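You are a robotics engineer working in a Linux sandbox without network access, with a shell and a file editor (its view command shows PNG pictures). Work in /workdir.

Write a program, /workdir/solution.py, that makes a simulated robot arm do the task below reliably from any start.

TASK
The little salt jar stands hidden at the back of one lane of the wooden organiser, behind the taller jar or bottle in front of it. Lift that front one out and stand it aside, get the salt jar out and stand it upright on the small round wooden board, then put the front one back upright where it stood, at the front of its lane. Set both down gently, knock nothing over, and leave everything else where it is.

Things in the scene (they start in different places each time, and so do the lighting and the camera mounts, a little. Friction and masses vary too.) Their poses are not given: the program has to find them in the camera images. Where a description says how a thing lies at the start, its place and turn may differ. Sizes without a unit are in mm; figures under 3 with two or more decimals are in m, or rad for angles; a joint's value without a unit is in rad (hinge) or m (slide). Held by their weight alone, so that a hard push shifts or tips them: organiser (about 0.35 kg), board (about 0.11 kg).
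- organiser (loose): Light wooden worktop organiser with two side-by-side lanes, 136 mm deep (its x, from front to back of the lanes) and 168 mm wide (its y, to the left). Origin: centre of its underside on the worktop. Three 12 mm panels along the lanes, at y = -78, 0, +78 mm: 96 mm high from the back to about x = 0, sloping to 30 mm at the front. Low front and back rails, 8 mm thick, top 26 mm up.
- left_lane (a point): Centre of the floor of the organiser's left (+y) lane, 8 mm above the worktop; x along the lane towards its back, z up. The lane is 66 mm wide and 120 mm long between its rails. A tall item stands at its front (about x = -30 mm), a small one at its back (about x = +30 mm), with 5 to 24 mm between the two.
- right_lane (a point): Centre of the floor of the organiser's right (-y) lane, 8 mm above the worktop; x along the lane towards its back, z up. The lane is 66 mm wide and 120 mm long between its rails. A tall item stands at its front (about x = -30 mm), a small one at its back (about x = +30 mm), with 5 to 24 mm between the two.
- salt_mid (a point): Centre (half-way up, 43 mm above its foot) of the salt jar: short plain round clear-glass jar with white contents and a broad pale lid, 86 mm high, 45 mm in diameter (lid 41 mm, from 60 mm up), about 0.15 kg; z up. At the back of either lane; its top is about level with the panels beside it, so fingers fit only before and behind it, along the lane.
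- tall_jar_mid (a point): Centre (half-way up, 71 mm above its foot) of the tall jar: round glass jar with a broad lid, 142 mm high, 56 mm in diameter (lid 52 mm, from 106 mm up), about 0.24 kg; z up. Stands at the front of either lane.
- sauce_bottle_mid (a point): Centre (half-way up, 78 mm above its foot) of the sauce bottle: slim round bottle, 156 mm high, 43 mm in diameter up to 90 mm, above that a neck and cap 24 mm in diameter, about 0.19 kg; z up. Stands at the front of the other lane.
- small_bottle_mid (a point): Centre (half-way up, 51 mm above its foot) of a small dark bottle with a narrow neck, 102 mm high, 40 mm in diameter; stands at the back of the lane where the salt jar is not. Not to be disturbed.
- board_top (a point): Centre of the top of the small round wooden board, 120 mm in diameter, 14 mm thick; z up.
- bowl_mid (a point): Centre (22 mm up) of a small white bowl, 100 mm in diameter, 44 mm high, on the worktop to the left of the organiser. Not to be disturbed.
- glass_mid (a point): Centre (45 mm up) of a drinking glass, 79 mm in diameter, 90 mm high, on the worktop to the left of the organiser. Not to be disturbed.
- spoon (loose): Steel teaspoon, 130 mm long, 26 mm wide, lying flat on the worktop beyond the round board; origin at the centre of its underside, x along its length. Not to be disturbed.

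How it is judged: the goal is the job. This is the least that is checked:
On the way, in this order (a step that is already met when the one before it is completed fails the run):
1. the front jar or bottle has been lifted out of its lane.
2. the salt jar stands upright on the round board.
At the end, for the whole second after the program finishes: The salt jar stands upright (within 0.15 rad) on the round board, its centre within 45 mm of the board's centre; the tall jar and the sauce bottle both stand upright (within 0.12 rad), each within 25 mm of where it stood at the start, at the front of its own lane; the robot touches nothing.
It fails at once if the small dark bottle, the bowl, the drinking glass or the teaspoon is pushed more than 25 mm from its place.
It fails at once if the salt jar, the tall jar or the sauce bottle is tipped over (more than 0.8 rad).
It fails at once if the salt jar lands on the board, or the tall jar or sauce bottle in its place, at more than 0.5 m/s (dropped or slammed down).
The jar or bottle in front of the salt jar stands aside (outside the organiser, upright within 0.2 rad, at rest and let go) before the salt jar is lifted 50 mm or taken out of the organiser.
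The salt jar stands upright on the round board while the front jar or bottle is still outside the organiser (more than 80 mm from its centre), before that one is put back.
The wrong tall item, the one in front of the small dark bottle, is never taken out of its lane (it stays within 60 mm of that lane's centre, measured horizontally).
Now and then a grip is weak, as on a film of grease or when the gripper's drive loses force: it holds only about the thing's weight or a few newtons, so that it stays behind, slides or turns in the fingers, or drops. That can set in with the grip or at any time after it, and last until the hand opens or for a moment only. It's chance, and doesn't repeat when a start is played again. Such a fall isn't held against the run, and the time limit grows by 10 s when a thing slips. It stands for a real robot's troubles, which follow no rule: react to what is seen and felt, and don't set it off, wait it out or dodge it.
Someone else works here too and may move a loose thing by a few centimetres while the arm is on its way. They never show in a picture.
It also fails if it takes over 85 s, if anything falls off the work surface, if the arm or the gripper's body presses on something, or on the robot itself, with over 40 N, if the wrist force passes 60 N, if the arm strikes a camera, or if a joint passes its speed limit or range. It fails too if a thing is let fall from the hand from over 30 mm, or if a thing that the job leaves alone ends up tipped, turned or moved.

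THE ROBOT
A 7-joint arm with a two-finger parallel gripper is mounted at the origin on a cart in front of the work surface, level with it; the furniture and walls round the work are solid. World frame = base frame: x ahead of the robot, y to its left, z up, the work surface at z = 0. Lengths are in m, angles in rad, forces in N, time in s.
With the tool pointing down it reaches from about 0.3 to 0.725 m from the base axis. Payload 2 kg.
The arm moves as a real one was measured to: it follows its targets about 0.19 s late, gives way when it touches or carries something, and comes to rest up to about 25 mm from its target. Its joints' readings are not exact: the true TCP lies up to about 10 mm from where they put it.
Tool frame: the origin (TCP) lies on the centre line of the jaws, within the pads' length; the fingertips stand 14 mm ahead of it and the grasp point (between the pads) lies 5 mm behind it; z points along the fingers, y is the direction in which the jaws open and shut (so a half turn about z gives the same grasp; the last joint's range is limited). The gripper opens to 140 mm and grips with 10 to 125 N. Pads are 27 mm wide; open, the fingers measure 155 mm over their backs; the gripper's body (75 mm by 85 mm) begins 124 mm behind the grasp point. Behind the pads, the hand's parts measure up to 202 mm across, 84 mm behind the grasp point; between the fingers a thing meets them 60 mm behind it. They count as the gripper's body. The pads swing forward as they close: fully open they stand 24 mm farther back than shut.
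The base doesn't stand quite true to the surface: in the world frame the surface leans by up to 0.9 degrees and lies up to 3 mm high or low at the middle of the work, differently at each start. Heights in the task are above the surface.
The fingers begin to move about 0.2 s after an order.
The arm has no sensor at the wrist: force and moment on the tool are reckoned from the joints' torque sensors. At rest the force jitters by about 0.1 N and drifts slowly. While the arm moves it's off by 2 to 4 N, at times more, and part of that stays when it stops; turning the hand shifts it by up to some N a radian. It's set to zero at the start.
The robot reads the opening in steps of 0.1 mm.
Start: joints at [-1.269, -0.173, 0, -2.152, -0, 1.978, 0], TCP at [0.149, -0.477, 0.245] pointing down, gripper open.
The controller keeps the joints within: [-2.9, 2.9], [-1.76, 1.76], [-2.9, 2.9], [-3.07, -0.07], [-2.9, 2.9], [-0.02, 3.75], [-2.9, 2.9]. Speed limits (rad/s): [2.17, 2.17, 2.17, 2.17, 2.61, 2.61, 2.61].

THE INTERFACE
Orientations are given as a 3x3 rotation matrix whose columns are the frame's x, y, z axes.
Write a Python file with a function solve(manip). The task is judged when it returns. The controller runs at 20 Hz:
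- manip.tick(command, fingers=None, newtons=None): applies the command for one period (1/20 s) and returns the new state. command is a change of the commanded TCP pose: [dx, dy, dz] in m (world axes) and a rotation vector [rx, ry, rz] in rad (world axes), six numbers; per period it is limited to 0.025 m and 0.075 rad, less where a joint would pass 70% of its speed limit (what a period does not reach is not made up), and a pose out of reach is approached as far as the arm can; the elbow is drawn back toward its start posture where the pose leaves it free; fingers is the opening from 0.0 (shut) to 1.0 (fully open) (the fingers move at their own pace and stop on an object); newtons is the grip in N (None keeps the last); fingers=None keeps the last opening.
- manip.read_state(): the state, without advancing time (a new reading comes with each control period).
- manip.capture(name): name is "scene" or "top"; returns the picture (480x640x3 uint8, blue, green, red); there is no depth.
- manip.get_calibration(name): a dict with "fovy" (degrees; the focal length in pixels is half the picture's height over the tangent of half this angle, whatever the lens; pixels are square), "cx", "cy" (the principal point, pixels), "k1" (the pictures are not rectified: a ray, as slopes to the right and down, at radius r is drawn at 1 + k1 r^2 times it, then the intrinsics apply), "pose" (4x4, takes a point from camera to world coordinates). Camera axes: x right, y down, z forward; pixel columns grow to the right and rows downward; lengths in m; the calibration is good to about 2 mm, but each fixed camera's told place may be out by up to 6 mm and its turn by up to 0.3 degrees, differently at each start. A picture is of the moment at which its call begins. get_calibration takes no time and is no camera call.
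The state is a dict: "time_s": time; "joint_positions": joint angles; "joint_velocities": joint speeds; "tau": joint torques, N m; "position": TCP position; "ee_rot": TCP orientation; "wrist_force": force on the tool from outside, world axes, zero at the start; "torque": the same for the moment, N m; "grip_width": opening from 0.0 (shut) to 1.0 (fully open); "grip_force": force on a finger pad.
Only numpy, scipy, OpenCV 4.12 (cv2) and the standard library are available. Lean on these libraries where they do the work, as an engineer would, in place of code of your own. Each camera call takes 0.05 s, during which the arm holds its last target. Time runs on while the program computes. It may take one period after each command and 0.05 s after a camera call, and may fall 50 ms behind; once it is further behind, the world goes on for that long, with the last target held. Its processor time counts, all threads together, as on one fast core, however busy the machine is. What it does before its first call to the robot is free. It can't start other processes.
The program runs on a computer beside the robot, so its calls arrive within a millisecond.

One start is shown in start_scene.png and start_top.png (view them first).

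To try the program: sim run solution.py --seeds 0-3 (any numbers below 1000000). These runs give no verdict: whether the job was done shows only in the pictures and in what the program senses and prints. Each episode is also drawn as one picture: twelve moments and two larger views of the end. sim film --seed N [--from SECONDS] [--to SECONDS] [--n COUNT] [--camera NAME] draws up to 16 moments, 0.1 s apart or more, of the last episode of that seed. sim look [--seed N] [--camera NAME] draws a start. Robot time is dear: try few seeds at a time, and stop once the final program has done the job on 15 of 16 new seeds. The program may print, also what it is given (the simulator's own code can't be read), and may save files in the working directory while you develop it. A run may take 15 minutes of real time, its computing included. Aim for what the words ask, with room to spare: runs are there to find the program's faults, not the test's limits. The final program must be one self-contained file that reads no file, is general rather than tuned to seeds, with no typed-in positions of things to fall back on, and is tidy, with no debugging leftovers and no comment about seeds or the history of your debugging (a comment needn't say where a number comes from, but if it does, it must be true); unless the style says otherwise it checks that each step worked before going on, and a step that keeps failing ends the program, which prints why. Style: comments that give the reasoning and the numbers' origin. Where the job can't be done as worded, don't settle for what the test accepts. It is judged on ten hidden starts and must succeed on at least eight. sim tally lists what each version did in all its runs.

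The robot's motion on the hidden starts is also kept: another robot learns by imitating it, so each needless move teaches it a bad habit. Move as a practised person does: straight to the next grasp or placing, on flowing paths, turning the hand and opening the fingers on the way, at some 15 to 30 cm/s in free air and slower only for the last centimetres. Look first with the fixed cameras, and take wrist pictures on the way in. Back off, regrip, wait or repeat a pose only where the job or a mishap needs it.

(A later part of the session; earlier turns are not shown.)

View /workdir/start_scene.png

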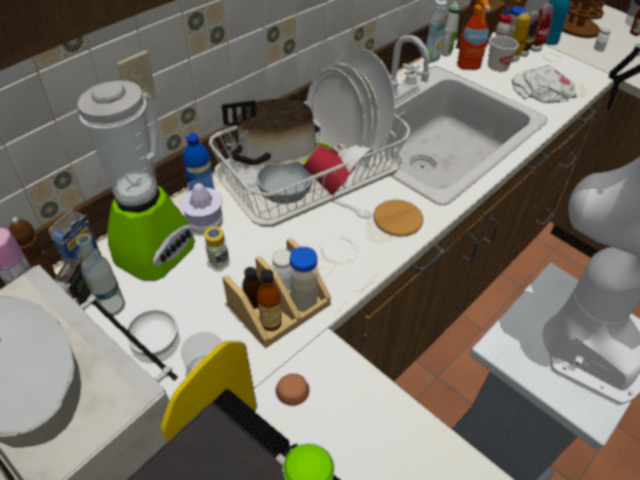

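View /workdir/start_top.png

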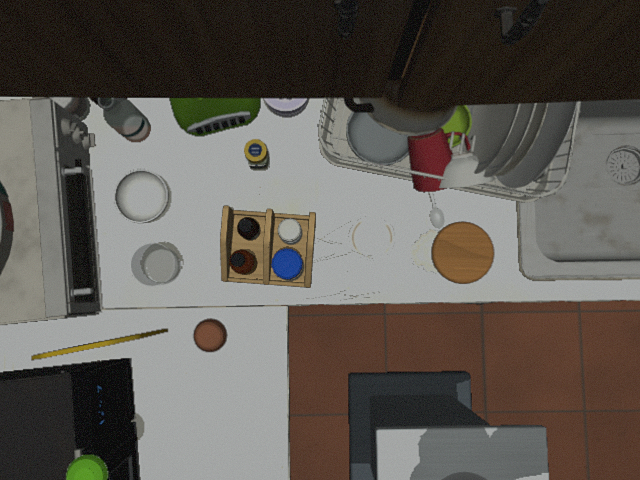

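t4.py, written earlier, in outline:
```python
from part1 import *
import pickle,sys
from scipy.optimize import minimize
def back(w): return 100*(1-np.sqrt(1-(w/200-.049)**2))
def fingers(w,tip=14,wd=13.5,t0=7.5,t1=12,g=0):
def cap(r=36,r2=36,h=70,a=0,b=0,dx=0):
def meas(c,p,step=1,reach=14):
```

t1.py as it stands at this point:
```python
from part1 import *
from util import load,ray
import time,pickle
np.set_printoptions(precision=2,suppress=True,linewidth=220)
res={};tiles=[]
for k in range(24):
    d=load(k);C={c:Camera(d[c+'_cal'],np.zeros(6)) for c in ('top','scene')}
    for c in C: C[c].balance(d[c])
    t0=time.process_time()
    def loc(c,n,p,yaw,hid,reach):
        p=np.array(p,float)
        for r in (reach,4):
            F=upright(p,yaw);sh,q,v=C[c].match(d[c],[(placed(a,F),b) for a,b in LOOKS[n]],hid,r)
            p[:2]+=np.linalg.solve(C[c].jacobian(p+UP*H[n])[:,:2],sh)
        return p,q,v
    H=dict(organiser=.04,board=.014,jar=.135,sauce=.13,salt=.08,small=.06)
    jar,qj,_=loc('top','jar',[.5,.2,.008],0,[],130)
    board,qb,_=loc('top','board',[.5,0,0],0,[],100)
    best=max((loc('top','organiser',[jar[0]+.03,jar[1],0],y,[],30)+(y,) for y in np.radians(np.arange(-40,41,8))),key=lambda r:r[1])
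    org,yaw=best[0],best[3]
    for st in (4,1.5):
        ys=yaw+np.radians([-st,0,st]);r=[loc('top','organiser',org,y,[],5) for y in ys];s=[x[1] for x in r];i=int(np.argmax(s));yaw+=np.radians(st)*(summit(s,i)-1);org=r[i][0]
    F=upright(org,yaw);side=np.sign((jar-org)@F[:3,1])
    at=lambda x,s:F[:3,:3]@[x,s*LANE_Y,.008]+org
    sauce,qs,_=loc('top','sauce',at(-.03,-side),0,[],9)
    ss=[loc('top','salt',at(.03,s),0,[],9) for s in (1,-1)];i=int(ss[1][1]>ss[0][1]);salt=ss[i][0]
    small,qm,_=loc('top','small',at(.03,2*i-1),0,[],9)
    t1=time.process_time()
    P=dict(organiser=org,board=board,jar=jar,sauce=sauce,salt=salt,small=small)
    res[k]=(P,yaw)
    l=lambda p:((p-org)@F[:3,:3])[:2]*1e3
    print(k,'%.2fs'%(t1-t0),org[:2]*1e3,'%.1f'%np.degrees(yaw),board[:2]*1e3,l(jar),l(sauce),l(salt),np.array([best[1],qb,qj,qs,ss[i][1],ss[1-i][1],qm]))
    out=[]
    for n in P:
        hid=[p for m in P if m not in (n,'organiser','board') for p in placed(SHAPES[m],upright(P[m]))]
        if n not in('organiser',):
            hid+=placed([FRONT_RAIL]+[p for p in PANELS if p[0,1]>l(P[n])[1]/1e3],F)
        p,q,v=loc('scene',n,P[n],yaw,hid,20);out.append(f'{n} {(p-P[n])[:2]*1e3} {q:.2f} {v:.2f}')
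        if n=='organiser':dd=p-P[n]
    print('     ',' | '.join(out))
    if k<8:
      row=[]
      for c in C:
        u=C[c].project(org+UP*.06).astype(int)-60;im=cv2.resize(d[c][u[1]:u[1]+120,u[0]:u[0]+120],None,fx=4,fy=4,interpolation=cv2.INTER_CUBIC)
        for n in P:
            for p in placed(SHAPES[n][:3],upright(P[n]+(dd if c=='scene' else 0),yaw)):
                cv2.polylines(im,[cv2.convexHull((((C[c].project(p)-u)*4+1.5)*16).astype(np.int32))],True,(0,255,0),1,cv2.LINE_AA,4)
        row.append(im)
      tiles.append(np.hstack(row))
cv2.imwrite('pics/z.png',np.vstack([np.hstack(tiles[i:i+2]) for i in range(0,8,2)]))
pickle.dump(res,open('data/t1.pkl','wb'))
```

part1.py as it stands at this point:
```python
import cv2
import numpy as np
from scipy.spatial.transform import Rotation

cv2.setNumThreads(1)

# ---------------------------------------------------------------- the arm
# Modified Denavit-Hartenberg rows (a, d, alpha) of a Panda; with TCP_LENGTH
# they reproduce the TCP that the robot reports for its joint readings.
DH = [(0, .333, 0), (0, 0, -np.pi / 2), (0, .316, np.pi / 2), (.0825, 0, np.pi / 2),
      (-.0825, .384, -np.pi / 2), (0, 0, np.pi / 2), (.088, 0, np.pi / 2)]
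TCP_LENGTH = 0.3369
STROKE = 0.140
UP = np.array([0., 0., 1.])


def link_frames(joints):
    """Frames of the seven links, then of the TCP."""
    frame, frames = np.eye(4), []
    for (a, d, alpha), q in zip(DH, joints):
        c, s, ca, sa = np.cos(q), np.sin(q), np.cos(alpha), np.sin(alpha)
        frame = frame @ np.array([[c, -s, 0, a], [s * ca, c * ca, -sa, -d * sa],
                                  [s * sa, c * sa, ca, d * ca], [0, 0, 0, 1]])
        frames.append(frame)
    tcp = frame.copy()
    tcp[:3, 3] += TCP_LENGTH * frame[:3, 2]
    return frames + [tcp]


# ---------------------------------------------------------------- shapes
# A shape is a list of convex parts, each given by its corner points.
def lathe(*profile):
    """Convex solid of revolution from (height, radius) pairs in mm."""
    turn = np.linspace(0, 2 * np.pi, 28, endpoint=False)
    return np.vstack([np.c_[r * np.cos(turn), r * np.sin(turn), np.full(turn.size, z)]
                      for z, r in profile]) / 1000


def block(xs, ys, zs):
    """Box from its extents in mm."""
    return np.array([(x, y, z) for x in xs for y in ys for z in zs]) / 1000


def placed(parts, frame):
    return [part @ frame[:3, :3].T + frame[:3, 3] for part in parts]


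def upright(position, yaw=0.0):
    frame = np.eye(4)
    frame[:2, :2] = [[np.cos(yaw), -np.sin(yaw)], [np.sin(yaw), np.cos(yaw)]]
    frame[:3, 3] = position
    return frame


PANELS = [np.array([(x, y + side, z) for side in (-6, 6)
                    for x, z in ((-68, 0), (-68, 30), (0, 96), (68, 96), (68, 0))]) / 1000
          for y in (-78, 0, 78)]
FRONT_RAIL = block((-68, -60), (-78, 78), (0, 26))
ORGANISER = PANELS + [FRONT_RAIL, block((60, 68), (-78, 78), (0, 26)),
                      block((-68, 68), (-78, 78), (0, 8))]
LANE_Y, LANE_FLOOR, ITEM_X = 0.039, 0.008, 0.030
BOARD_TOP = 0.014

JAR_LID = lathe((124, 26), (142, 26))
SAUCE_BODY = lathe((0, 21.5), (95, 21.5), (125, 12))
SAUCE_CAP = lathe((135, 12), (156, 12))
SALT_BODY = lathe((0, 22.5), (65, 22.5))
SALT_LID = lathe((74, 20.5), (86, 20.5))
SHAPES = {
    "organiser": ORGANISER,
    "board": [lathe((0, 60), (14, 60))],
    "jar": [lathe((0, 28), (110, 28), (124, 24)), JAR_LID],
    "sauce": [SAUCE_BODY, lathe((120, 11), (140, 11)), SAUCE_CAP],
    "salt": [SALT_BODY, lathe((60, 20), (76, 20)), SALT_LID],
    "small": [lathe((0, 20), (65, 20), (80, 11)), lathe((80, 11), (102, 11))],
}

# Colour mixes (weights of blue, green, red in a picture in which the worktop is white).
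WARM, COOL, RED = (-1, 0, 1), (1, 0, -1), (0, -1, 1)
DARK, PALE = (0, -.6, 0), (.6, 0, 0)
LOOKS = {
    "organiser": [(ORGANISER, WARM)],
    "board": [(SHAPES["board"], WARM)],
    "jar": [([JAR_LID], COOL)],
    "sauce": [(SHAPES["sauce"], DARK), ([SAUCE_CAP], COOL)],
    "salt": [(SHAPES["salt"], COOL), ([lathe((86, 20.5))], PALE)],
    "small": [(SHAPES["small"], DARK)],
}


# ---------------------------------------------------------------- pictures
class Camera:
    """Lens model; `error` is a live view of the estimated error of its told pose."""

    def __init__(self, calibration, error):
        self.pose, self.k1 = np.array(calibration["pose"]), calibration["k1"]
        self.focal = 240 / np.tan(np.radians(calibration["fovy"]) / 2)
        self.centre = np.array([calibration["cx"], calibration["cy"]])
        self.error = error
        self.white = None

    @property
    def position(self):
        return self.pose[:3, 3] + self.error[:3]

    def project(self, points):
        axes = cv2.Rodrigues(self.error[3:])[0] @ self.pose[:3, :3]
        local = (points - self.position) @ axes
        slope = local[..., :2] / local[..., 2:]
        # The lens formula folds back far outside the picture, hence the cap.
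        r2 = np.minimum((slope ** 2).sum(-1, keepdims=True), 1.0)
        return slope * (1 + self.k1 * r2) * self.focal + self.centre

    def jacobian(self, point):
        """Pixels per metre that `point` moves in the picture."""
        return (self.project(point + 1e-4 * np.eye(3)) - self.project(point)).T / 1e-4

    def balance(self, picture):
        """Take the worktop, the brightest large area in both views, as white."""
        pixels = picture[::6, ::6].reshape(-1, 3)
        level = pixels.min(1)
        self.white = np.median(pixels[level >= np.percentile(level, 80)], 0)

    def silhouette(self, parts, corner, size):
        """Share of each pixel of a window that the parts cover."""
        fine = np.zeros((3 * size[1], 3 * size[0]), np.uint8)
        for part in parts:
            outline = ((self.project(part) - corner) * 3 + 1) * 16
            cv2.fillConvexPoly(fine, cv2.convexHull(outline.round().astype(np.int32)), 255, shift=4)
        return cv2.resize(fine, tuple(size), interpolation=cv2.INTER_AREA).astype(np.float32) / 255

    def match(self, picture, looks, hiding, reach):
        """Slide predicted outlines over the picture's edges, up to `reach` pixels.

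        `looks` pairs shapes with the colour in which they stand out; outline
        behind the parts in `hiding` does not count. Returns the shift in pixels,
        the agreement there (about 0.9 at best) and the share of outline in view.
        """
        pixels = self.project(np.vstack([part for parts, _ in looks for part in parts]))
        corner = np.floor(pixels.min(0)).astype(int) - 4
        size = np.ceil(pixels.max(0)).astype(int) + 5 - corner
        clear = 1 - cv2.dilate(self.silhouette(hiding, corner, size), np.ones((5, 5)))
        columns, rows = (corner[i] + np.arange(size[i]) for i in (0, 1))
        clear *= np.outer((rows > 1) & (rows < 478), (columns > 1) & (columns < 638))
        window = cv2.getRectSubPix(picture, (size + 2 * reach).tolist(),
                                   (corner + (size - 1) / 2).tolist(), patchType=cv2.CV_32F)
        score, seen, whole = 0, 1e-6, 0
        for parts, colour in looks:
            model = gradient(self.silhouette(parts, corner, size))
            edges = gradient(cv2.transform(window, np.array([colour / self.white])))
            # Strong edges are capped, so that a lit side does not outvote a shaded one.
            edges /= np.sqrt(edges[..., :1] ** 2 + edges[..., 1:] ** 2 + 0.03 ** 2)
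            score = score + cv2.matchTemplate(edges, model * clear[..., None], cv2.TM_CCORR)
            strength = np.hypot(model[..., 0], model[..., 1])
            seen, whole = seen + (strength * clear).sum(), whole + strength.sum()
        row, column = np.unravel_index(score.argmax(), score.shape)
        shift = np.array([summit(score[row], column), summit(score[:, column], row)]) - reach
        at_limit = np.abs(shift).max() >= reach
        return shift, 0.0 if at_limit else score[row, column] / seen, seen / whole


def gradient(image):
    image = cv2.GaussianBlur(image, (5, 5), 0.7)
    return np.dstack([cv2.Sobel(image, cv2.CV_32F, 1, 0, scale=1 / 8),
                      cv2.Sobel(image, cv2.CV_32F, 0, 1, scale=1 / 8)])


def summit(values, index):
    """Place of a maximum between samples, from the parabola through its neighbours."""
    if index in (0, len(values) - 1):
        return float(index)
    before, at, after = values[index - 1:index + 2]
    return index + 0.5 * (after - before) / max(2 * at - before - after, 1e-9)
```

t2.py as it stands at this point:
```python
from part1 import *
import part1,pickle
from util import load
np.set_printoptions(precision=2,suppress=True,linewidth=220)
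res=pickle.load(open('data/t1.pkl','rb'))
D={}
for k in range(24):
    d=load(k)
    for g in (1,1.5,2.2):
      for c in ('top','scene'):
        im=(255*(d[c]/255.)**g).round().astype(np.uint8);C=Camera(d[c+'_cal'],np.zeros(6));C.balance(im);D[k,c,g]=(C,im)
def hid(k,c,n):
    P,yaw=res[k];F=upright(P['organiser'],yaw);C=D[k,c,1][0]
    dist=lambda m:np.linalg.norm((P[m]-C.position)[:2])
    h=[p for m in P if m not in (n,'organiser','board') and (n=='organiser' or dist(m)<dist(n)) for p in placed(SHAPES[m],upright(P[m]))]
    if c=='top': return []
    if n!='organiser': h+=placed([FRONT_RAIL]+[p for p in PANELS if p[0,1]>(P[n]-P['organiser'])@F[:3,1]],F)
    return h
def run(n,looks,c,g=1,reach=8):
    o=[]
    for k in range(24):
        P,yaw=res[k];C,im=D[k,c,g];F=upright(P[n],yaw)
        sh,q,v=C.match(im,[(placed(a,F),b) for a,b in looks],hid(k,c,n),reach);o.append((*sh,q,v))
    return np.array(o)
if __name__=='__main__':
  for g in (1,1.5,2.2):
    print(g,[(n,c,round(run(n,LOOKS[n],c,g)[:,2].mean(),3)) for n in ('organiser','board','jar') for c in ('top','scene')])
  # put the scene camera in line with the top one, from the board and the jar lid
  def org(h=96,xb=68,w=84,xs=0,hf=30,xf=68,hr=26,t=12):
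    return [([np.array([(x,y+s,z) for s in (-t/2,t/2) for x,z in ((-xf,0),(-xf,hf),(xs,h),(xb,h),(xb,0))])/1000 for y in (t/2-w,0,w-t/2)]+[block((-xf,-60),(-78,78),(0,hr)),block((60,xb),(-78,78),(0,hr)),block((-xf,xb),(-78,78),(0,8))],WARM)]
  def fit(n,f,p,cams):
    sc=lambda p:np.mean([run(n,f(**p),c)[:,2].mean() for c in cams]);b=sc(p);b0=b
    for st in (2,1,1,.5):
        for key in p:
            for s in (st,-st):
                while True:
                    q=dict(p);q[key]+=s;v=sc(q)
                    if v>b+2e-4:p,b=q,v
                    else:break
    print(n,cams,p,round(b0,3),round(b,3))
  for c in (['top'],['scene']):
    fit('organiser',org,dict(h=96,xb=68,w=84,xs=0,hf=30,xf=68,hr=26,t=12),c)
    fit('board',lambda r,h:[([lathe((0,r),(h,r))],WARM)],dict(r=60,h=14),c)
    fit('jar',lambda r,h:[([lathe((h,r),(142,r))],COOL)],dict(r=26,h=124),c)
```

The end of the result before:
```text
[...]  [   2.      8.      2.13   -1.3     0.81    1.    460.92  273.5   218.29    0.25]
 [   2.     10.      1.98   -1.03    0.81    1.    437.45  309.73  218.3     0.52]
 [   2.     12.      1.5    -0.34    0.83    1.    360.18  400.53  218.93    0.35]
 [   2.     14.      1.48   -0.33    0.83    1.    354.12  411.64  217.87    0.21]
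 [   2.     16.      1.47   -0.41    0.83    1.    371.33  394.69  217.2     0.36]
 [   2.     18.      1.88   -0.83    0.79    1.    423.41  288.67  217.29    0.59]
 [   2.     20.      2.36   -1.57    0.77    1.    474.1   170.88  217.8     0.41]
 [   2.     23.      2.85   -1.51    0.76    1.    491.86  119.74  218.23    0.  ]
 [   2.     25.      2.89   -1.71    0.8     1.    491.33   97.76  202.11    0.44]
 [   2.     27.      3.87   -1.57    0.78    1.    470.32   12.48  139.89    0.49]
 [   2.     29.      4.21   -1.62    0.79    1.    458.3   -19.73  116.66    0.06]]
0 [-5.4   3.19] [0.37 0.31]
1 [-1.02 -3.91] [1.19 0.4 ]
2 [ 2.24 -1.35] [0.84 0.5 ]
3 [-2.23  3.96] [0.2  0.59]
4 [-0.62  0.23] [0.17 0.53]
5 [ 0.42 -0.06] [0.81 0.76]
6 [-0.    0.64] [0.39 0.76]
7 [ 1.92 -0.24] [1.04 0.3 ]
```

```bash
cd /workdir; cat > t5.py <<'E'
from t4 import *
T=[]
for e in (0,1,2,6):
    C,ims=E[e];C=C['scene'];row=[]
    for i in (3,7,15,22,28):
        cc,s,im=ims[i];F=link_frames(s['joint_positions']);f,h=fingers(s['grip_width']*140,wd=11.5,t0=6.5,t1=7)
        sh,q,v=C.match(im,[(placed(f,F[7]),DARK)],placed(h,F[7]),14)
        u=C.project(s['position']).astype(int)-[32,45];t=cv2.resize(im[u[1]:u[1]+72,u[0]:u[0]+64],None,fx=6,fy=6,interpolation=cv2.INTER_CUBIC)
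        for P,col in((f,(0,255,0)),(h,(0,0,255))):
          for p in placed(P,F[7]): cv2.polylines(t,[cv2.convexHull((((C.project(p)+sh-u)*6+2.5)*16).astype(np.int32))],True,col,1,cv2.LINE_AA,4)
        cv2.putText(t,'%.1f %.1f w%.0f'%(*sh,s['grip_width']*140),(5,420),0,.7,(255,0,0),2);row.append(t)
    T.append(np.hstack(row))
cv2.imwrite('pics/z.png',np.vstack(T))
E
python3 t5.py
```

View /workdir/pics/z.png

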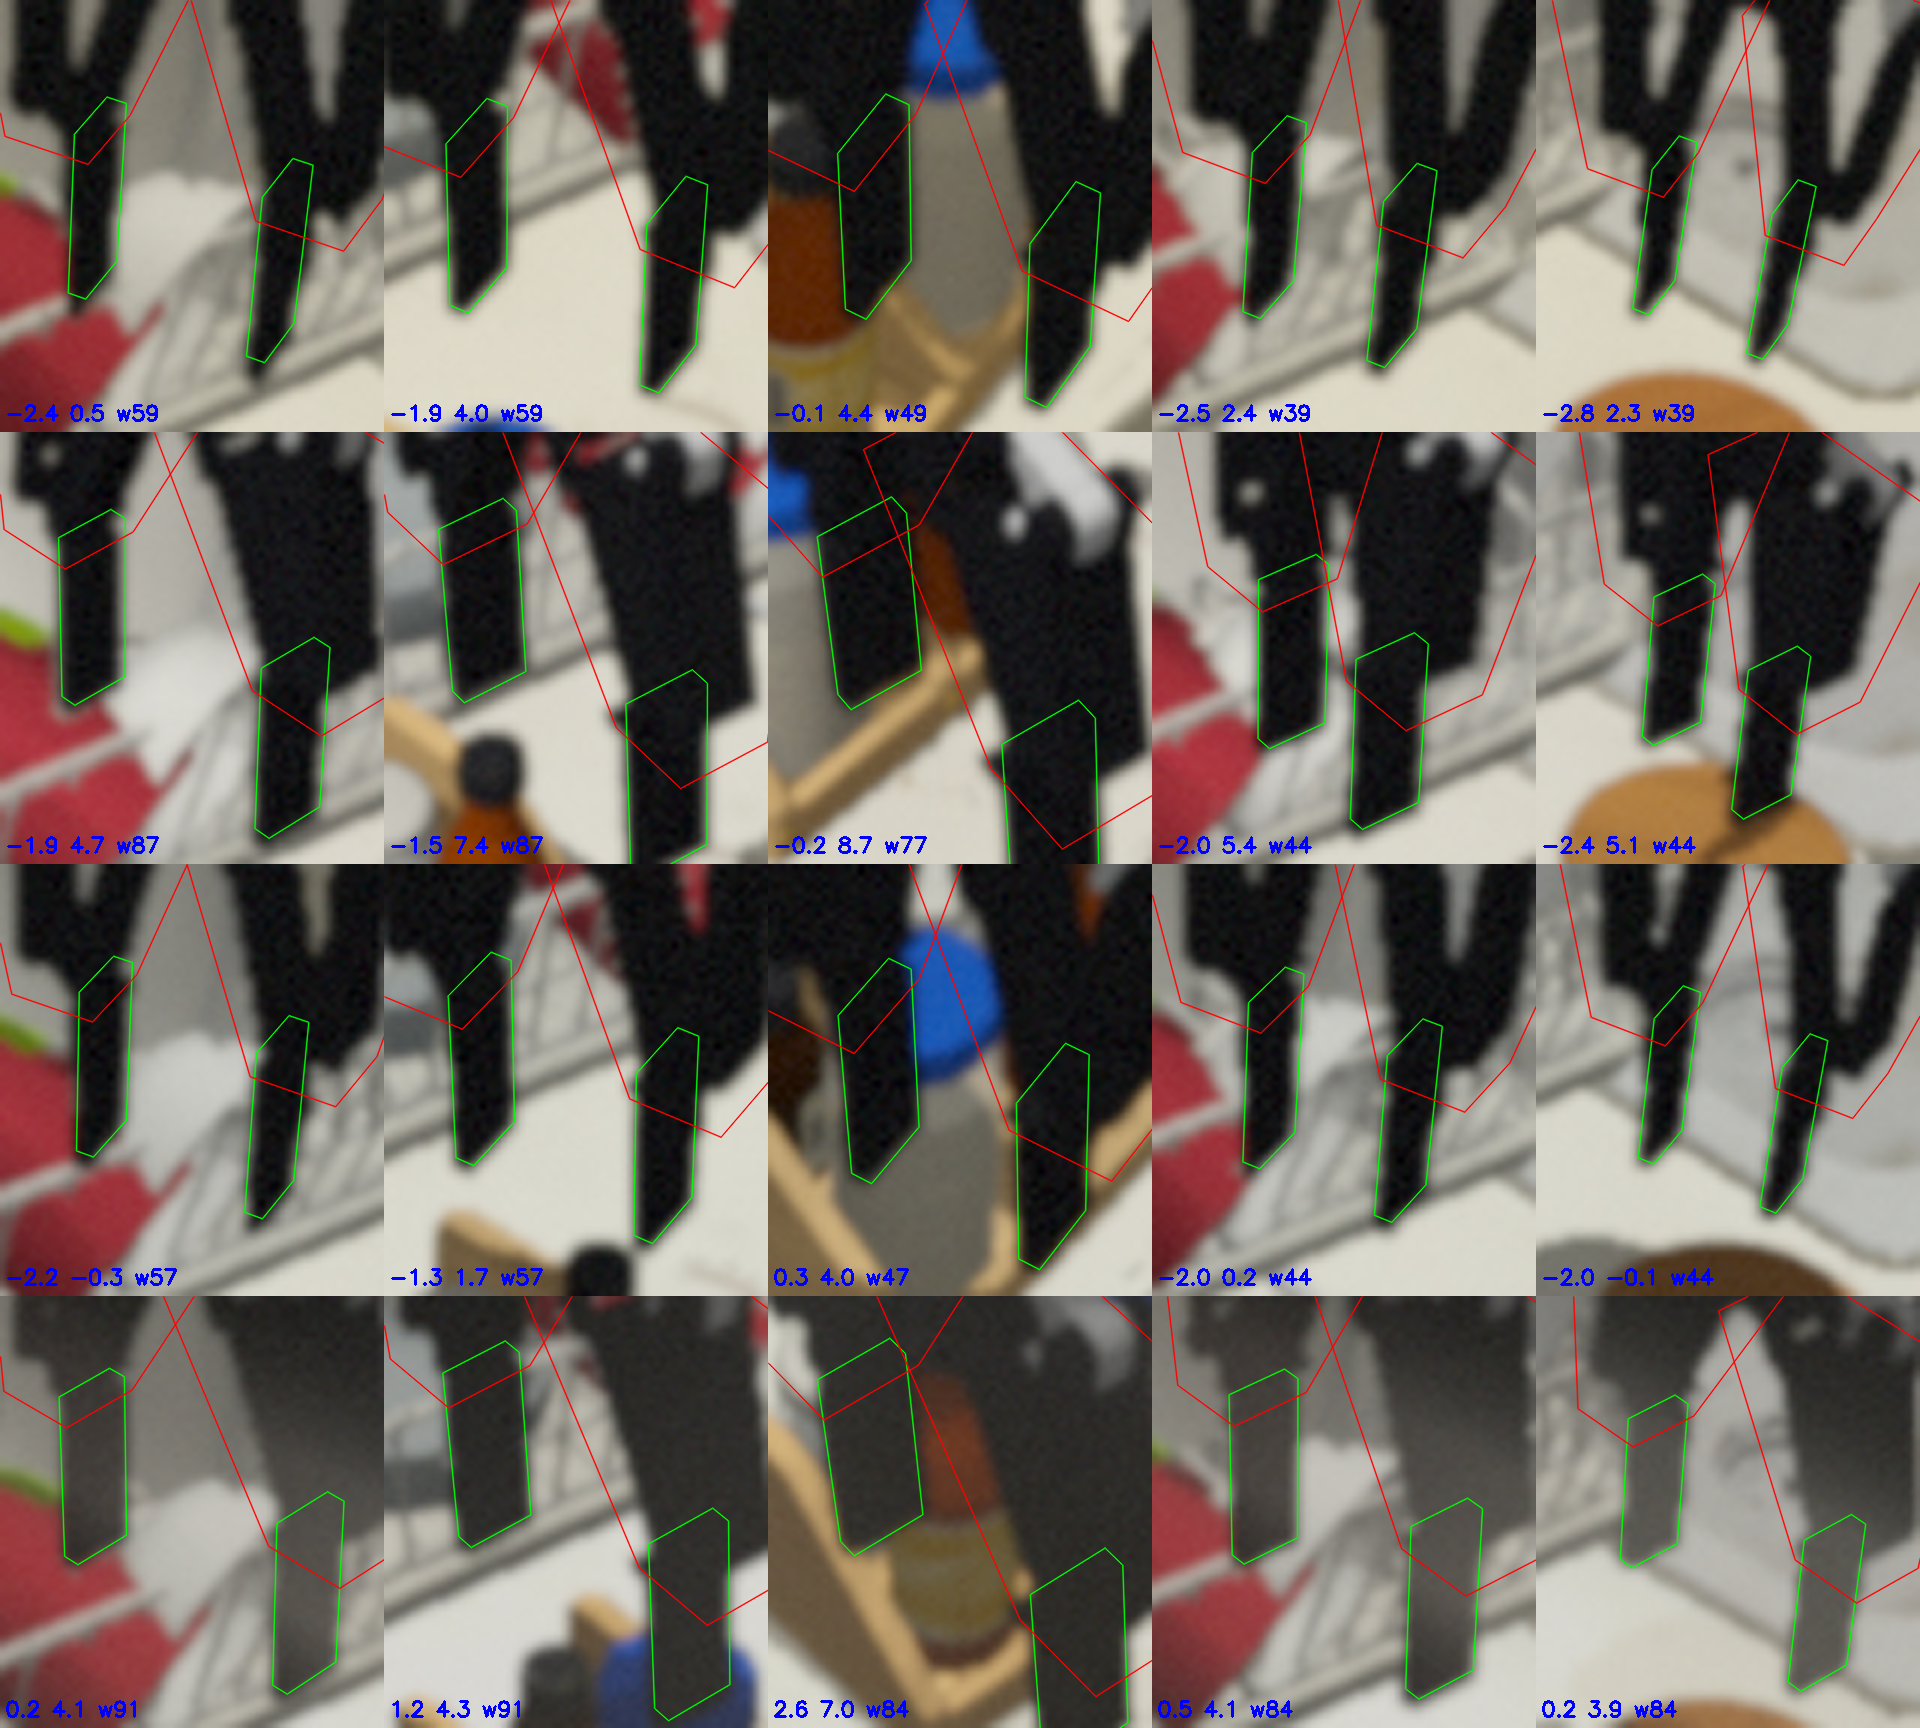

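```bash
cd /workdir; sed -i 's/def match(self, picture, looks, hiding, reach):/def match(self, picture, looks, hiding, reach, cap=0.03):/; s/+ 0.03 \*\* 2)/+ cap ** 2)/' part1.py
cat > t6.py <<'E'
from part1 import *
from t4 import E,back,cap
import pickle,sys
np.set_printoptions(precision=2,suppress=True,linewidth=220)
def fingers(w,tip=20,wd=11.5,t=6.5,L=68,sw=24,sx=12,inn=0):
    z=tip-back(w)
    f=[block((-wd,wd),(s*w/2,s*(w/2+t)),(z,z-L)) for s in(-1,1)]+[block((-sx,sx),(s*(w/2+inn),s*(w/2+sw)),(z-L,z-L-25)) for s in(-1,1)]
    hid=[np.vstack([block((-15,15),(s*(w/2-8),s*(w/2+32)),(z-100,)),block((-20,20),(0,s*75),(-135,))]) for s in(-1,1)]
    return f,hid
def meas(p,g=.1):
    o=[]
    for e,(C,ims) in enumerate(E):
        for i,(c,s,im) in enumerate(ims):
            if c!='scene': continue
            F=link_frames(s['joint_positions'])
            f,h=fingers(s['grip_width']*140,**p);sh,q,v=C[c].match(im,[(placed(f,F[7]),DARK)],placed(h,F[7]),12,g)
            o.append((e,i,*sh,q,v,*s['position']*1e3))
    return np.array(o)
if __name__=='__main__':
    p=dict(wd=11.5,t=6.5,L=68,sw=24,sx=12,inn=0)
    sc=lambda p:(lambda q:q.mean())(meas(p)[:,4]);b=sc(p)
    for st in (2,1):
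        for key in ('L','sw','sx','wd','t'):
            for s in (st,-st):
                while True:
                    q=dict(p);q[key]+=s;v=sc(q)
                    if v>b+3e-4:p,b=q,v
                    else:break
    print(p,b)
    o=meas(p);print(o[o[:,0]<2])
    for e in range(8): k=(o[:,0]==e);print(e,np.median(o[k,2:4],0),o[k,2:4].std(0),o[k,4].min())
E
python3 t6.py
```

```text
{'wd': 11.5, 't': 7.5, 'L': 74, 'sw': 28, 'sx': 12, 'inn': 0} 0.531340437879165
[[  0.     1.    -3.59   1.25   0.51   0.73 515.79 -62.47 225.48]
 [  0.     3.    -2.68   0.56   0.54   0.72 514.6  117.26 221.9 ]
 [  0.     5.    -1.84   1.51   0.61   0.7  476.61 239.43 219.59]
 [  0.     7.    -1.67   1.32   0.66   0.7  460.93 273.48 218.31]
 [  0.     9.    -1.47   1.1    0.67   0.7  459.07 276.71 218.26]
 [  0.    11.    -0.74   1.43   0.62   0.67 396.83 360.33 218.22]
 [  0.    13.    -0.23   1.82   0.48   0.65 354.06 411.65 217.89]
 [  0.    15.    -0.17   1.89   0.47   0.65 354.77 411.22 217.87]
 [  0.    17.    -0.77   1.5    0.59   0.67 396.49 349.59 215.6 ]
 [  0.    19.    -1.67   1.41   0.62   0.7  450.19 226.19 217.79]
 [  0.    21.    -2.29   0.62   0.59   0.71 487.96 132.08 218.12]
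 [  0.    22.    -2.5    0.53   0.59   0.72 491.85 119.74 218.25]
 [  0.    24.    -2.49   0.57   0.59   0.72 492.19 118.68 218.08]
 [  0.    26.    -2.63   0.94   0.62   0.71 483.3   55.22 169.71]
 [  0.    28.    -2.7    0.61   0.63   0.7  458.27 -19.68 116.64]
 [  1.     1.    -2.98   3.08   0.59   0.74 515.77 -62.38 225.5 ]
 [  1.     3.    -2.19   3.2    0.61   0.73 514.6  117.4  221.94]
 [  1.     5.    -1.8    4.15   0.62   0.71 476.76 239.61 219.6 ]
 [  1.     7.    -1.6    4.7    0.67   0.69 461.13 273.67 218.32]
 [  1.     9.    -1.51   4.53   0.67   0.69 459.28 276.89 218.27]
 [  1.    11.    -0.8    4.94   0.51   0.64 397.12 360.42 218.26]
 [  1.    13.    -0.45   6.07   0.56   0.6  354.02 411.68 217.97]
 [  1.    15.    -0.29   6.39   0.58   0.59 354.76 411.24 217.94]
 [  1.    17.    -1.06   5.81   0.4    0.59 396.59 349.65 215.62]
 [  1.    19.    -1.77   4.72   0.64   0.65 450.23 226.27 217.81]
 [  1.    21.    -2.17   3.32   0.66   0.68 487.93 132.14 218.15]
 [  1.    22.    -2.08   3.35   0.67   0.68 491.8  119.81 218.28]
 [  1.    24.    -2.14   3.41   0.67   0.68 492.13 118.79 218.12]
 [  1.    26.    -2.37   3.13   0.65   0.69 483.32  55.29 169.76]
 [  1.    28.    -2.15   2.94   0.65   0.7  458.31 -19.58 116.65]]
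0 [-1.84  1.25] [0.97 0.46] 0.46548449993133545
1 [-1.8   4.15] [0.72 1.13] 0.3972339928150177
2 [-1.68 -0.49] [0.84 1.06] 0.4560403525829315
3 [-0.03  0.19] [1.05 1.04] 0.3896368443965912
4 [-2.32 -1.78] [0.96 0.64] 0.37295761704444885
5 [-2.81 -1.67] [0.78 0.86] 0.3350023925304413
6 [0.8  2.42] [0.83 0.81] 0.35263097286224365
7 [-1.79 -2.68] [0.61 0.83] 0.3114718794822693
```

```bash
cd /workdir; cat > t7.py <<'E'
from part1 import *
from t4 import E,H,cap
from t6 import fingers
import pickle
np.set_printoptions(precision=2,suppress=True,linewidth=220)
res=pickle.load(open('data/t1.pkl','rb'))
ORG=[np.array([(x,y+s,z) for s in (-5.5,5.5) for x,z in ((-68,0),(-68,24),(4,91),(64,91),(64,0))])/1000 for y in (-78,0,78)]+[block((-68,-60),(-78,78),(0,24)),block((58,64),(-78,78),(0,24)),block((-68,64),(-78,78),(0,8))]
LK={'organiser':([(ORG,WARM)],.04),'board':([([lathe((2,57),(12,57))],WARM)],.007),'jar':([([lathe((128,25),(142,25))],COOL)],.135)}
def skew(v): return np.array([[0,-v[2],v[1]],[v[2],0,-v[0]],[-v[1],v[0],0]])
N=28;G=17
def rows(C,c,p):
    J=C[c].jacobian(p);A=np.zeros((2,N));o=0 if c=='top' else 6
    A[:,o:o+3]=-J;A[:,o+3:o+6]=J@skew(p-C[c].position);return J,A
EP=[]
for e,(C,ims) in enumerate(E):
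    all_=pickle.load(open(f'data/h_{H[e]}.pkl','rb'))[0];first={'top':all_[0][2],'scene':all_[1][2]}
    P,yaw=res[e+1];obs=[]
    for j,n in enumerate(LK):
        for c in C:
            hid=[p for m in ('jar','sauce','salt','small') if n=='organiser' or (n=='jar' and c=='scene' and m=='sauce' and P[m][1]>P[n][1]) for p in placed(SHAPES[m],upright(P[m]))]
            sh,q,v=C[c].match(first[c],[(placed(a,upright(P[n],yaw)),b) for a,b in LK[n][0]],hid,12)
            p=P[n]+UP*LK[n][1];J,A=rows(C,c,p);A[:,22+2*j:24+2*j]=J[:,:2];A[:,19:22]=np.outer(J[:,2],[1,p[0]-.5,p[1]-.2])
            obs.append((n+c,sh,A,np.zeros((2,G)),p))
    for i,(c,s,im) in enumerate(ims):
        F=link_frames(s['joint_positions']);B=np.zeros((2,G))
        if c=='scene':
            f,h=fingers(s['grip_width']*140,t=7.5,L=74,sw=28);sh,q,v=C[c].match(im,[(placed(f,F[7]),DARK)],placed(h,F[7]),12,.1);p=F[7][:3,3]-.02*F[7][:3,2]
            J,A=rows(C,c,p);B[:,7:10]=J@F[7][:3,:3]
        else:
            sh,q,v=C[c].match(im,[(placed(cap(33.5,33.5,70,-3,2),F[5]),DARK)],[],14);p=F[5][:3,:3]@[.088,.07,0]+F[5][:3,3]
            J,A=rows(C,c,p);B[:,10:13]=J@F[5][:3,:3]
        if q<.25 or v<.5 or s['position'][1]<-.1: continue
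        Jq=np.array([np.cross(f[:3,2],p-f[:3,3]) for f in F[:7]]).T
        A[:,12:19]=J@Jq;B[:,:7]=J@Jq;B[:,13]=J@Jq@s['joint_velocities'];B[:,14]=J@Jq[:,:4]@s['tau'][:4];B[:,15]=J@Jq[:,4:]@s['tau'][4:];B[:,16]=J@Jq@np.tanh(s['joint_velocities']/.02)
        obs.append((c,sh,A,B,p))
    EP.append(obs)
pickle.dump(EP,open('data/ep.pkl','wb'))
E
python3 t7.py; cat > t8.py <<'E'
import pickle,numpy as np
from part1 import *
np.set_printoptions(precision=2,suppress=True,linewidth=220)
EP=pickle.load(open('data/ep.pkl','rb'))
def go(sq,use,sig=.35,show=False):
    S=np.r_[[.003]*3,[.002]*3,[.003]*3,[.002]*3,[sq]*7,.002,.007,.007,[.05]*6]
    gs=np.r_[[.01]*7,[.01]*6,.05,1e-3,1e-3,.003]*[1 if i in use else 1e-6 for i in range(17)]
    M=np.diag(gs**-2.);b=0;ll=0;K=[]
    for o in EP:
        y=np.concatenate([x[1] for x in o]);A=np.vstack([x[2] for x in o]);B=np.vstack([x[3] for x in o])
        Cv=A*S**2@A.T+np.diag(np.repeat([sig if x[0] in('top','scene') else .5 for x in o],2)**2);W=np.linalg.inv(Cv)
        M+=B.T@W@B;b=b+B.T@W@y;ll+=-.5*y@W@y-.5*np.linalg.slogdet(Cv)[1];K.append((y,A,B,W))
    g=np.linalg.solve(M,b);ll+=.5*g@b-.5*np.linalg.slogdet(M)[1]-np.log(gs).sum()
    print('sq',sq,'sig',sig,'ll %.1f'%ll,{i:(round(g[i]*1e3,3),round(np.sqrt(np.linalg.inv(M)[i,i])*1e3,2)) for i in use}.__repr__().replace('np.float64',''))
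    if show:
      for (y,A,B,W),o in zip(K,EP):
        r=y-B@g;x=S**2*(A.T@W@r);e=(r-A@x).reshape(-1,2);print(x[:22]*1e3,'rms',e[6:].std(0),e[:6].ravel())
    return g
for use in ([9,11],[9,10,11],[9,10,11,12],[7,8,9,10,11,12],[9,10,11,13],[9,10,11,14,15],[9,10,11,16],[0,1,2,3,4,5,6,9,10,11],list(range(17))): go(.003,use)
for sq in (.001,.002,.004,.006): go(sq,list(range(17)))
go(.003,list(range(17)),.25,True)
E
python3 t8.py
```

```text
sq 0.003 sig 0.35 ll -43.8 {9: ((-2.793), (0.84)), 11: ((3.101), (1.06))}
sq 0.003 sig 0.35 ll -46.5 {9: ((-2.833), (0.84)), 10: ((-0.284), (0.55)), 11: ((3.578), (1.4))}
sq 0.003 sig 0.35 ll -1.5 {9: ((-6.787), (0.93)), 10: ((0.607), (0.55)), 11: ((2.11), (1.41)), 12: ((5.546), (0.57))}
sq 0.003 sig 0.35 ll -5.5 {7: ((1.237), (0.9)), 8: ((0.075), (0.79)), 9: ((-5.67), (1.26)), 10: ((0.121), (0.83)), 11: ((2.476), (1.6)), 12: ((5.567), (0.57))}
sq 0.003 sig 0.35 ll -50.2 {9: ((-2.63), (0.85)), 10: ((-0.199), (0.55)), 11: ((3.336), (1.41)), 13: ((-0.482), (0.27))}
sq 0.003 sig 0.35 ll -38.3 {9: ((-2.587), (0.87)), 10: ((0.699), (0.65)), 11: ((3.036), (1.45)), 14: ((-0.065), (0.02)), 15: ((1.443), (0.43))}
sq 0.003 sig 0.35 ll -48.9 {9: ((-2.697), (0.84)), 10: ((-0.242), (0.55)), 11: ((3.458), (1.4)), 16: ((-0.103), (0.06))}
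sq 0.003 sig 0.35 ll 33.1 {0: ((-1.466), (3.88)), 1: ((2.497), (1.22)), 2: ((6.031), (3.79)), 3: ((4.462), (2.03)), 4: ((22.98), (1.86)), 5: ((-8.213), (3.18)), 6: ((0.0), (10.0)), 9: ((-7.451), (1.0)), 10: ((-0.82), (0.89)), 11: ((2.383), (1.49))}
sq 0.003 sig 0.35 ll 24.7 {0: ((1.311), (4.16)), 1: ((-0.659), (1.62)), 2: ((9.117), (4.11)), 3: ((2.861), (2.37)), 4: ((10.558), (5.92)), 5: ((-8.348), (4.89)), 6: ((-0.0), (10.0)), 7: ((-0.727), (1.67)), 8: ((-0.335), (0.86)), 9: ((-8.822), (2.07)), 10: ((-0.09), (1.17)), 11: ((2.338), (1.74)), 12: ((4.541), (1.99)), 13: ((-0.281), (0.77)), 14: ((-0.07), (0.03)), 15: ((0.518), (0.53)), 16: ((0.028), (0.16))}
sq 0.001 sig 0.35 ll 29.3 {0: ((1.271), (4.07)), 1: ((-0.558), (1.29)), 2: ((9.208), (4.02)), 3: ((2.964), (2.17)), 4: ((10.891), (5.86)), 5: ((-8.764), (4.68)), 6: ((0.0), (10.0)), 7: ((-0.901), (1.58)), 8: ((-0.246), (0.85)), 9: ((-9.054), (1.98)), 10: ((-0.213), (1.16)), 11: ((2.459), (1.74)), 12: ((4.488), (1.98)), 13: ((-0.284), (0.77)), 14: ((-0.068), (0.03)), 15: ((0.449), (0.53)), 16: ((0.029), (0.16))}
sq 0.002 sig 0.35 ll 28.2 {0: ((1.304), (4.1)), 1: ((-0.634), (1.42)), 2: ((9.155), (4.06)), 3: ((2.918), (2.25)), 4: ((10.748), (5.89)), 5: ((-8.631), (4.8)), 6: ((0.0), (10.0)), 7: ((-0.843), (1.64)), 8: ((-0.292), (0.85)), 9: ((-8.966), (2.04)), 10: ((-0.146), (1.16)), 11: ((2.394), (1.74)), 12: ((4.508), (1.99)), 13: ((-0.279), (0.77)), 14: ((-0.07), (0.03)), 15: ((0.494), (0.53)), 16: ((0.029), (0.16))}
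sq 0.004 sig 0.35 ll 20.5 {0: ((1.301), (4.23)), 1: ((-0.666), (1.86)), 2: ((9.056), (4.19)), 3: ((2.815), (2.53)), 4: ((10.402), (5.96)), 5: ((-8.129), (4.98)), 6: ((-0.0), (10.0)), 7: ((-0.649), (1.69)), 8: ((-0.363), (0.86)), 9: ((-8.726), (2.09)), 10: ((-0.056), (1.17)), 11: ((2.3), (1.74)), 12: ((4.559), (2.0)), 13: ((-0.282), (0.77)), 14: ((-0.07), (0.03)), 15: ((0.531), (0.53)), 16: ((0.027), (0.16))}
sq 0.006 sig 0.35 ll 11.9 {0: ((1.244), (4.43)), 1: ((-0.662), (2.39)), 2: ((8.859), (4.39)), 3: ((2.739), (2.93)), 4: ((10.144), (6.06)), 5: ((-7.831), (5.15)), 6: ((-0.0), (10.0)), 7: ((-0.58), (1.72)), 8: ((-0.389), (0.86)), 9: ((-8.638), (2.12)), 10: ((-0.026), (1.17)), 11: ((2.26), (1.75)), 12: ((4.561), (2.01)), 13: ((-0.281), (0.77)), 14: ((-0.07), (0.03)), 15: ((0.545), (0.53)), 16: ((0.026), (0.16))}
sq 0.003 sig 0.25 ll 93.4 {0: ((-0.366), (3.36)), 1: ((-0.916), (1.4)), 2: ((10.091), (3.38)), 3: ((3.093), (1.99)), 4: ((12.853), (4.97)), 5: ((-10.218), (4.19)), 6: ((-0.0), (10.0)), 7: ((-1.133), (1.38)), 8: ((-0.582), (0.78)), 9: ((-9.485), (1.69)), 10: ((-0.069), (1.07)), 11: ((2.402), (1.6)), 12: ((4.013), (1.64)), 13: ((-0.239), (0.55)), 14: ((-0.071), (0.02)), 15: ((0.574), (0.42)), 16: ((0.014), (0.12))}
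[ 2.77 -2.36  1.21 -3.9  -0.84 -0.16 -3.19  1.3   2.73 -3.42  0.3  -0.29  0.21 -1.77 -0.28 -2.37 -1.13 -1.34  0.    0.08  0.4  -1.85] rms [0.08 0.23] [-0.41 -0.01  0.33 -0.38 -0.07  0.08 -0.   -0.19  0.3  -0.16 -0.12  0.47]
[-0.58  0.53 -3.18 -1.01  1.53  0.5   2.91 -2.28  3.9  -3.31 -0.37  0.35 -0.09  4.73  0.27  2.99 -1.44  0.48  0.   -1.4   1.11  2.21] rms [0.16 0.22] [-0.29  0.11  0.14 -0.4   0.17 -0.04 -0.13  0.28  0.19 -0.19 -0.01  0.39]
[-1.89  1.6  -1.58  2.25 -1.48  0.1   1.06 -1.76 -1.15 -0.06  1.28 -0.47  0.53 -1.5   0.98  0.14  0.34 -0.58  0.   -1.    1.61 -0.86] rms [0.09 0.24] [-0.2   0.26 -0.04 -0.46  0.19  0.19 -0.36  0.05  0.29 -0.19 -0.09  0.48]
[ 2.23 -1.38  4.09 -1.75 -3.03  2.85  2.47 -1.65 -0.84  1.57  0.14 -0.97 -1.07 -1.19  0.38 -2.01  2.94 -0.34  0.    0.84 -0.33 -3.09] rms [0.1  0.23] [-0.17 -0.06  0.19 -0.1  -0.01  0.25 -0.22 -0.3   0.23  0.11 -0.28  0.13]
[-0.12 -0.29  3.65 -1.2  -1.21  2.15 -1.84  0.03 -0.67  0.09  0.88 -2.54 -0.47 -1.68 -0.6  -1.43  1.51 -0.39 -0.   -1.99  1.39  3.07] rms [0.1  0.15] [-0.24  0.13  0.09 -0.38  0.09 -0.07 -0.01  0.2   0.44 -0.02 -0.33  0.53]
[-0.43  1.29 -1.5   0.29 -0.98 -1.85 -2.71 -1.69 -0.57  0.2   1.37  0.28  0.77 -1.91  0.68  0.33  0.52 -0.23 -0.    1.81 -0.23 -0.05] rms [0.12 0.25] [-0.21  0.08  0.09 -0.32  0.06  0.17 -0.21 -0.09  0.01  0.03 -0.03 -0.02]
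[ 2.12  2.18  0.54 -1.67  1.34 -2.63  2.89  0.16  2.   -3.61 -1.34  3.06  0.94 -1.36 -0.24 -0.27 -0.84  0.08 -0.    0.46  0.51  1.51] rms [0.07 0.21] [-0.41 -0.08  0.38 -0.34 -0.09 -0.15  0.22  0.05  0.19  0.02 -0.16  0.19]
[ 1.5   2.38 -1.99 -0.51 -1.08  0.19 -0.31  0.17 -1.7   0.93  2.56 -0.15 -0.85  4.59 -0.28  2.9  -0.74  1.4   0.    0.48  0.19 -3.51] rms [0.2  0.21] [-0.17  0.13  0.05 -0.31  0.02  0.21 -0.2  -0.22  0.12 -0.18  0.03  0.31]
```

```bash
cd /workdir; python3 - <<'E'
src=open('t8.py').read().split('for use in')[0]
exec(src)
EP=[[(n,sh-B[:,9]*-.007,A,B,p) for n,sh,A,B,p in o] for o in EP]
for use in ([0,1,2,3,4,5,11],[1,3,4,5,11],[1,2,3,4,5,11],[0,1,2,3,4,5,11,14],[0,1,2,3,4,5,11,12],[0,1,2,3,4,5,7,8,11],[4,11]): go(.002,use,.25)
for sq in (.0005,.001,.002,.003): go(sq,[0,1,2,3,4,5,11],.25)
# posterior error of hand relative to jar, using only the way in
S=np.r_[[.003]*3,[.002]*3,[.003]*3,[.002]*3,[.003]*7,.002,.007,.007,[.05]*6]
o=EP[0][:6+7];A=np.vstack([x[2] for x in o]);P=np.linalg.inv(np.diag(S**-2.)+A.T@A/.5**2)
F=link_frames([.41,.01,.18,-2.04,0,2.04,2.15]);p=F[7][:3,3];D=np.zeros((3,28));D[:,12:19]=np.array([np.cross(f[:3,2],p-f[:3,3]) for f in F[:7]]).T;D[0,26]=D[1,27]=D[2,19]=-1
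print(np.sqrt(np.diag(D*S**2@D.T))*1e3,np.sqrt(np.diag(D@P@D.T))*1e3)
E
```

```text
sq 0.002 sig 0.25 ll 102.5 {0: ((-2.535), (3.05)), 1: ((2.247), (0.81)), 2: ((7.112), (2.96)), 3: ((4.082), (1.23)), 4: ((23.293), (1.4)), 5: ((-6.16), (1.6)), 11: ((1.596), (1.13))}
sq 0.002 sig 0.25 ll 95.8 {1: ((2.48), (0.8)), 3: ((4.43), (1.22)), 4: ((23.595), (1.37)), 5: ((-6.284), (1.57)), 11: ((1.231), (1.12))}
sq 0.002 sig 0.25 ll 103.4 {1: ((2.359), (0.8)), 2: ((4.82), (1.09)), 3: ((4.026), (1.22)), 4: ((23.086), (1.37)), 5: ((-5.894), (1.57)), 11: ((1.567), (1.12))}
sq 0.002 sig 0.25 ll 110.0 {0: ((-3.768), (3.06)), 1: ((-1.024), (1.06)), 2: ((8.27), (2.97)), 3: ((4.643), (1.23)), 4: ((23.259), (1.4)), 5: ((-6.177), (1.6)), 11: ((1.781), (1.13)), 14: ((-0.074), (0.02))}
sq 0.002 sig 0.25 ll 103.2 {0: ((-0.415), (3.18)), 1: ((2.579), (0.82)), 2: ((9.462), (3.14)), 3: ((3.434), (1.26)), 4: ((13.393), (4.56)), 5: ((-5.315), (1.64)), 11: ((1.735), (1.13)), 12: ((3.384), (1.48))}
sq 0.002 sig 0.25 ll 97.4 {0: ((-2.272), (3.08)), 1: ((2.291), (0.81)), 2: ((6.889), (2.98)), 3: ((4.244), (1.26)), 4: ((23.351), (1.46)), 5: ((-7.06), (2.36)), 7: ((-0.112), (0.72)), 8: ((-0.459), (0.6)), 11: ((1.518), (1.15))}
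sq 0.002 sig 0.25 ll 88.4 {4: ((22.012), (1.32)), 11: ((3.575), (0.99))}
sq 0.0005 sig 0.25 ll 94.6 {0: ((-2.536), (2.98)), 1: ((2.247), (0.44)), 2: ((7.134), (2.89)), 3: ((4.095), (1.02)), 4: ((23.407), (1.22)), 5: ((-6.186), (1.46)), 11: ((1.608), (1.12))}
sq 0.001 sig 0.25 ll 100.1 {0: ((-2.539), (2.99)), 1: ((2.25), (0.53)), 2: ((7.133), (2.91)), 3: ((4.098), (1.07)), 4: ((23.382), (1.26)), 5: ((-6.183), (1.49)), 11: ((1.59), (1.12))}
sq 0.002 sig 0.25 ll 102.5 {0: ((-2.535), (3.05)), 1: ((2.247), (0.81)), 2: ((7.112), (2.96)), 3: ((4.082), (1.23)), 4: ((23.293), (1.4)), 5: ((-6.16), (1.6)), 11: ((1.596), (1.13))}
sq 0.003 sig 0.25 ll 99.7 {0: ((-2.524), (3.13)), 1: ((2.235), (1.13)), 2: ((7.072), (3.05)), 3: ((4.057), (1.45)), 4: ((23.154), (1.6)), 5: ((-6.123), (1.78)), 11: ((1.606), (1.13))}
[50.04 50.05  2.94] [1.18 1.21 1.57]
```

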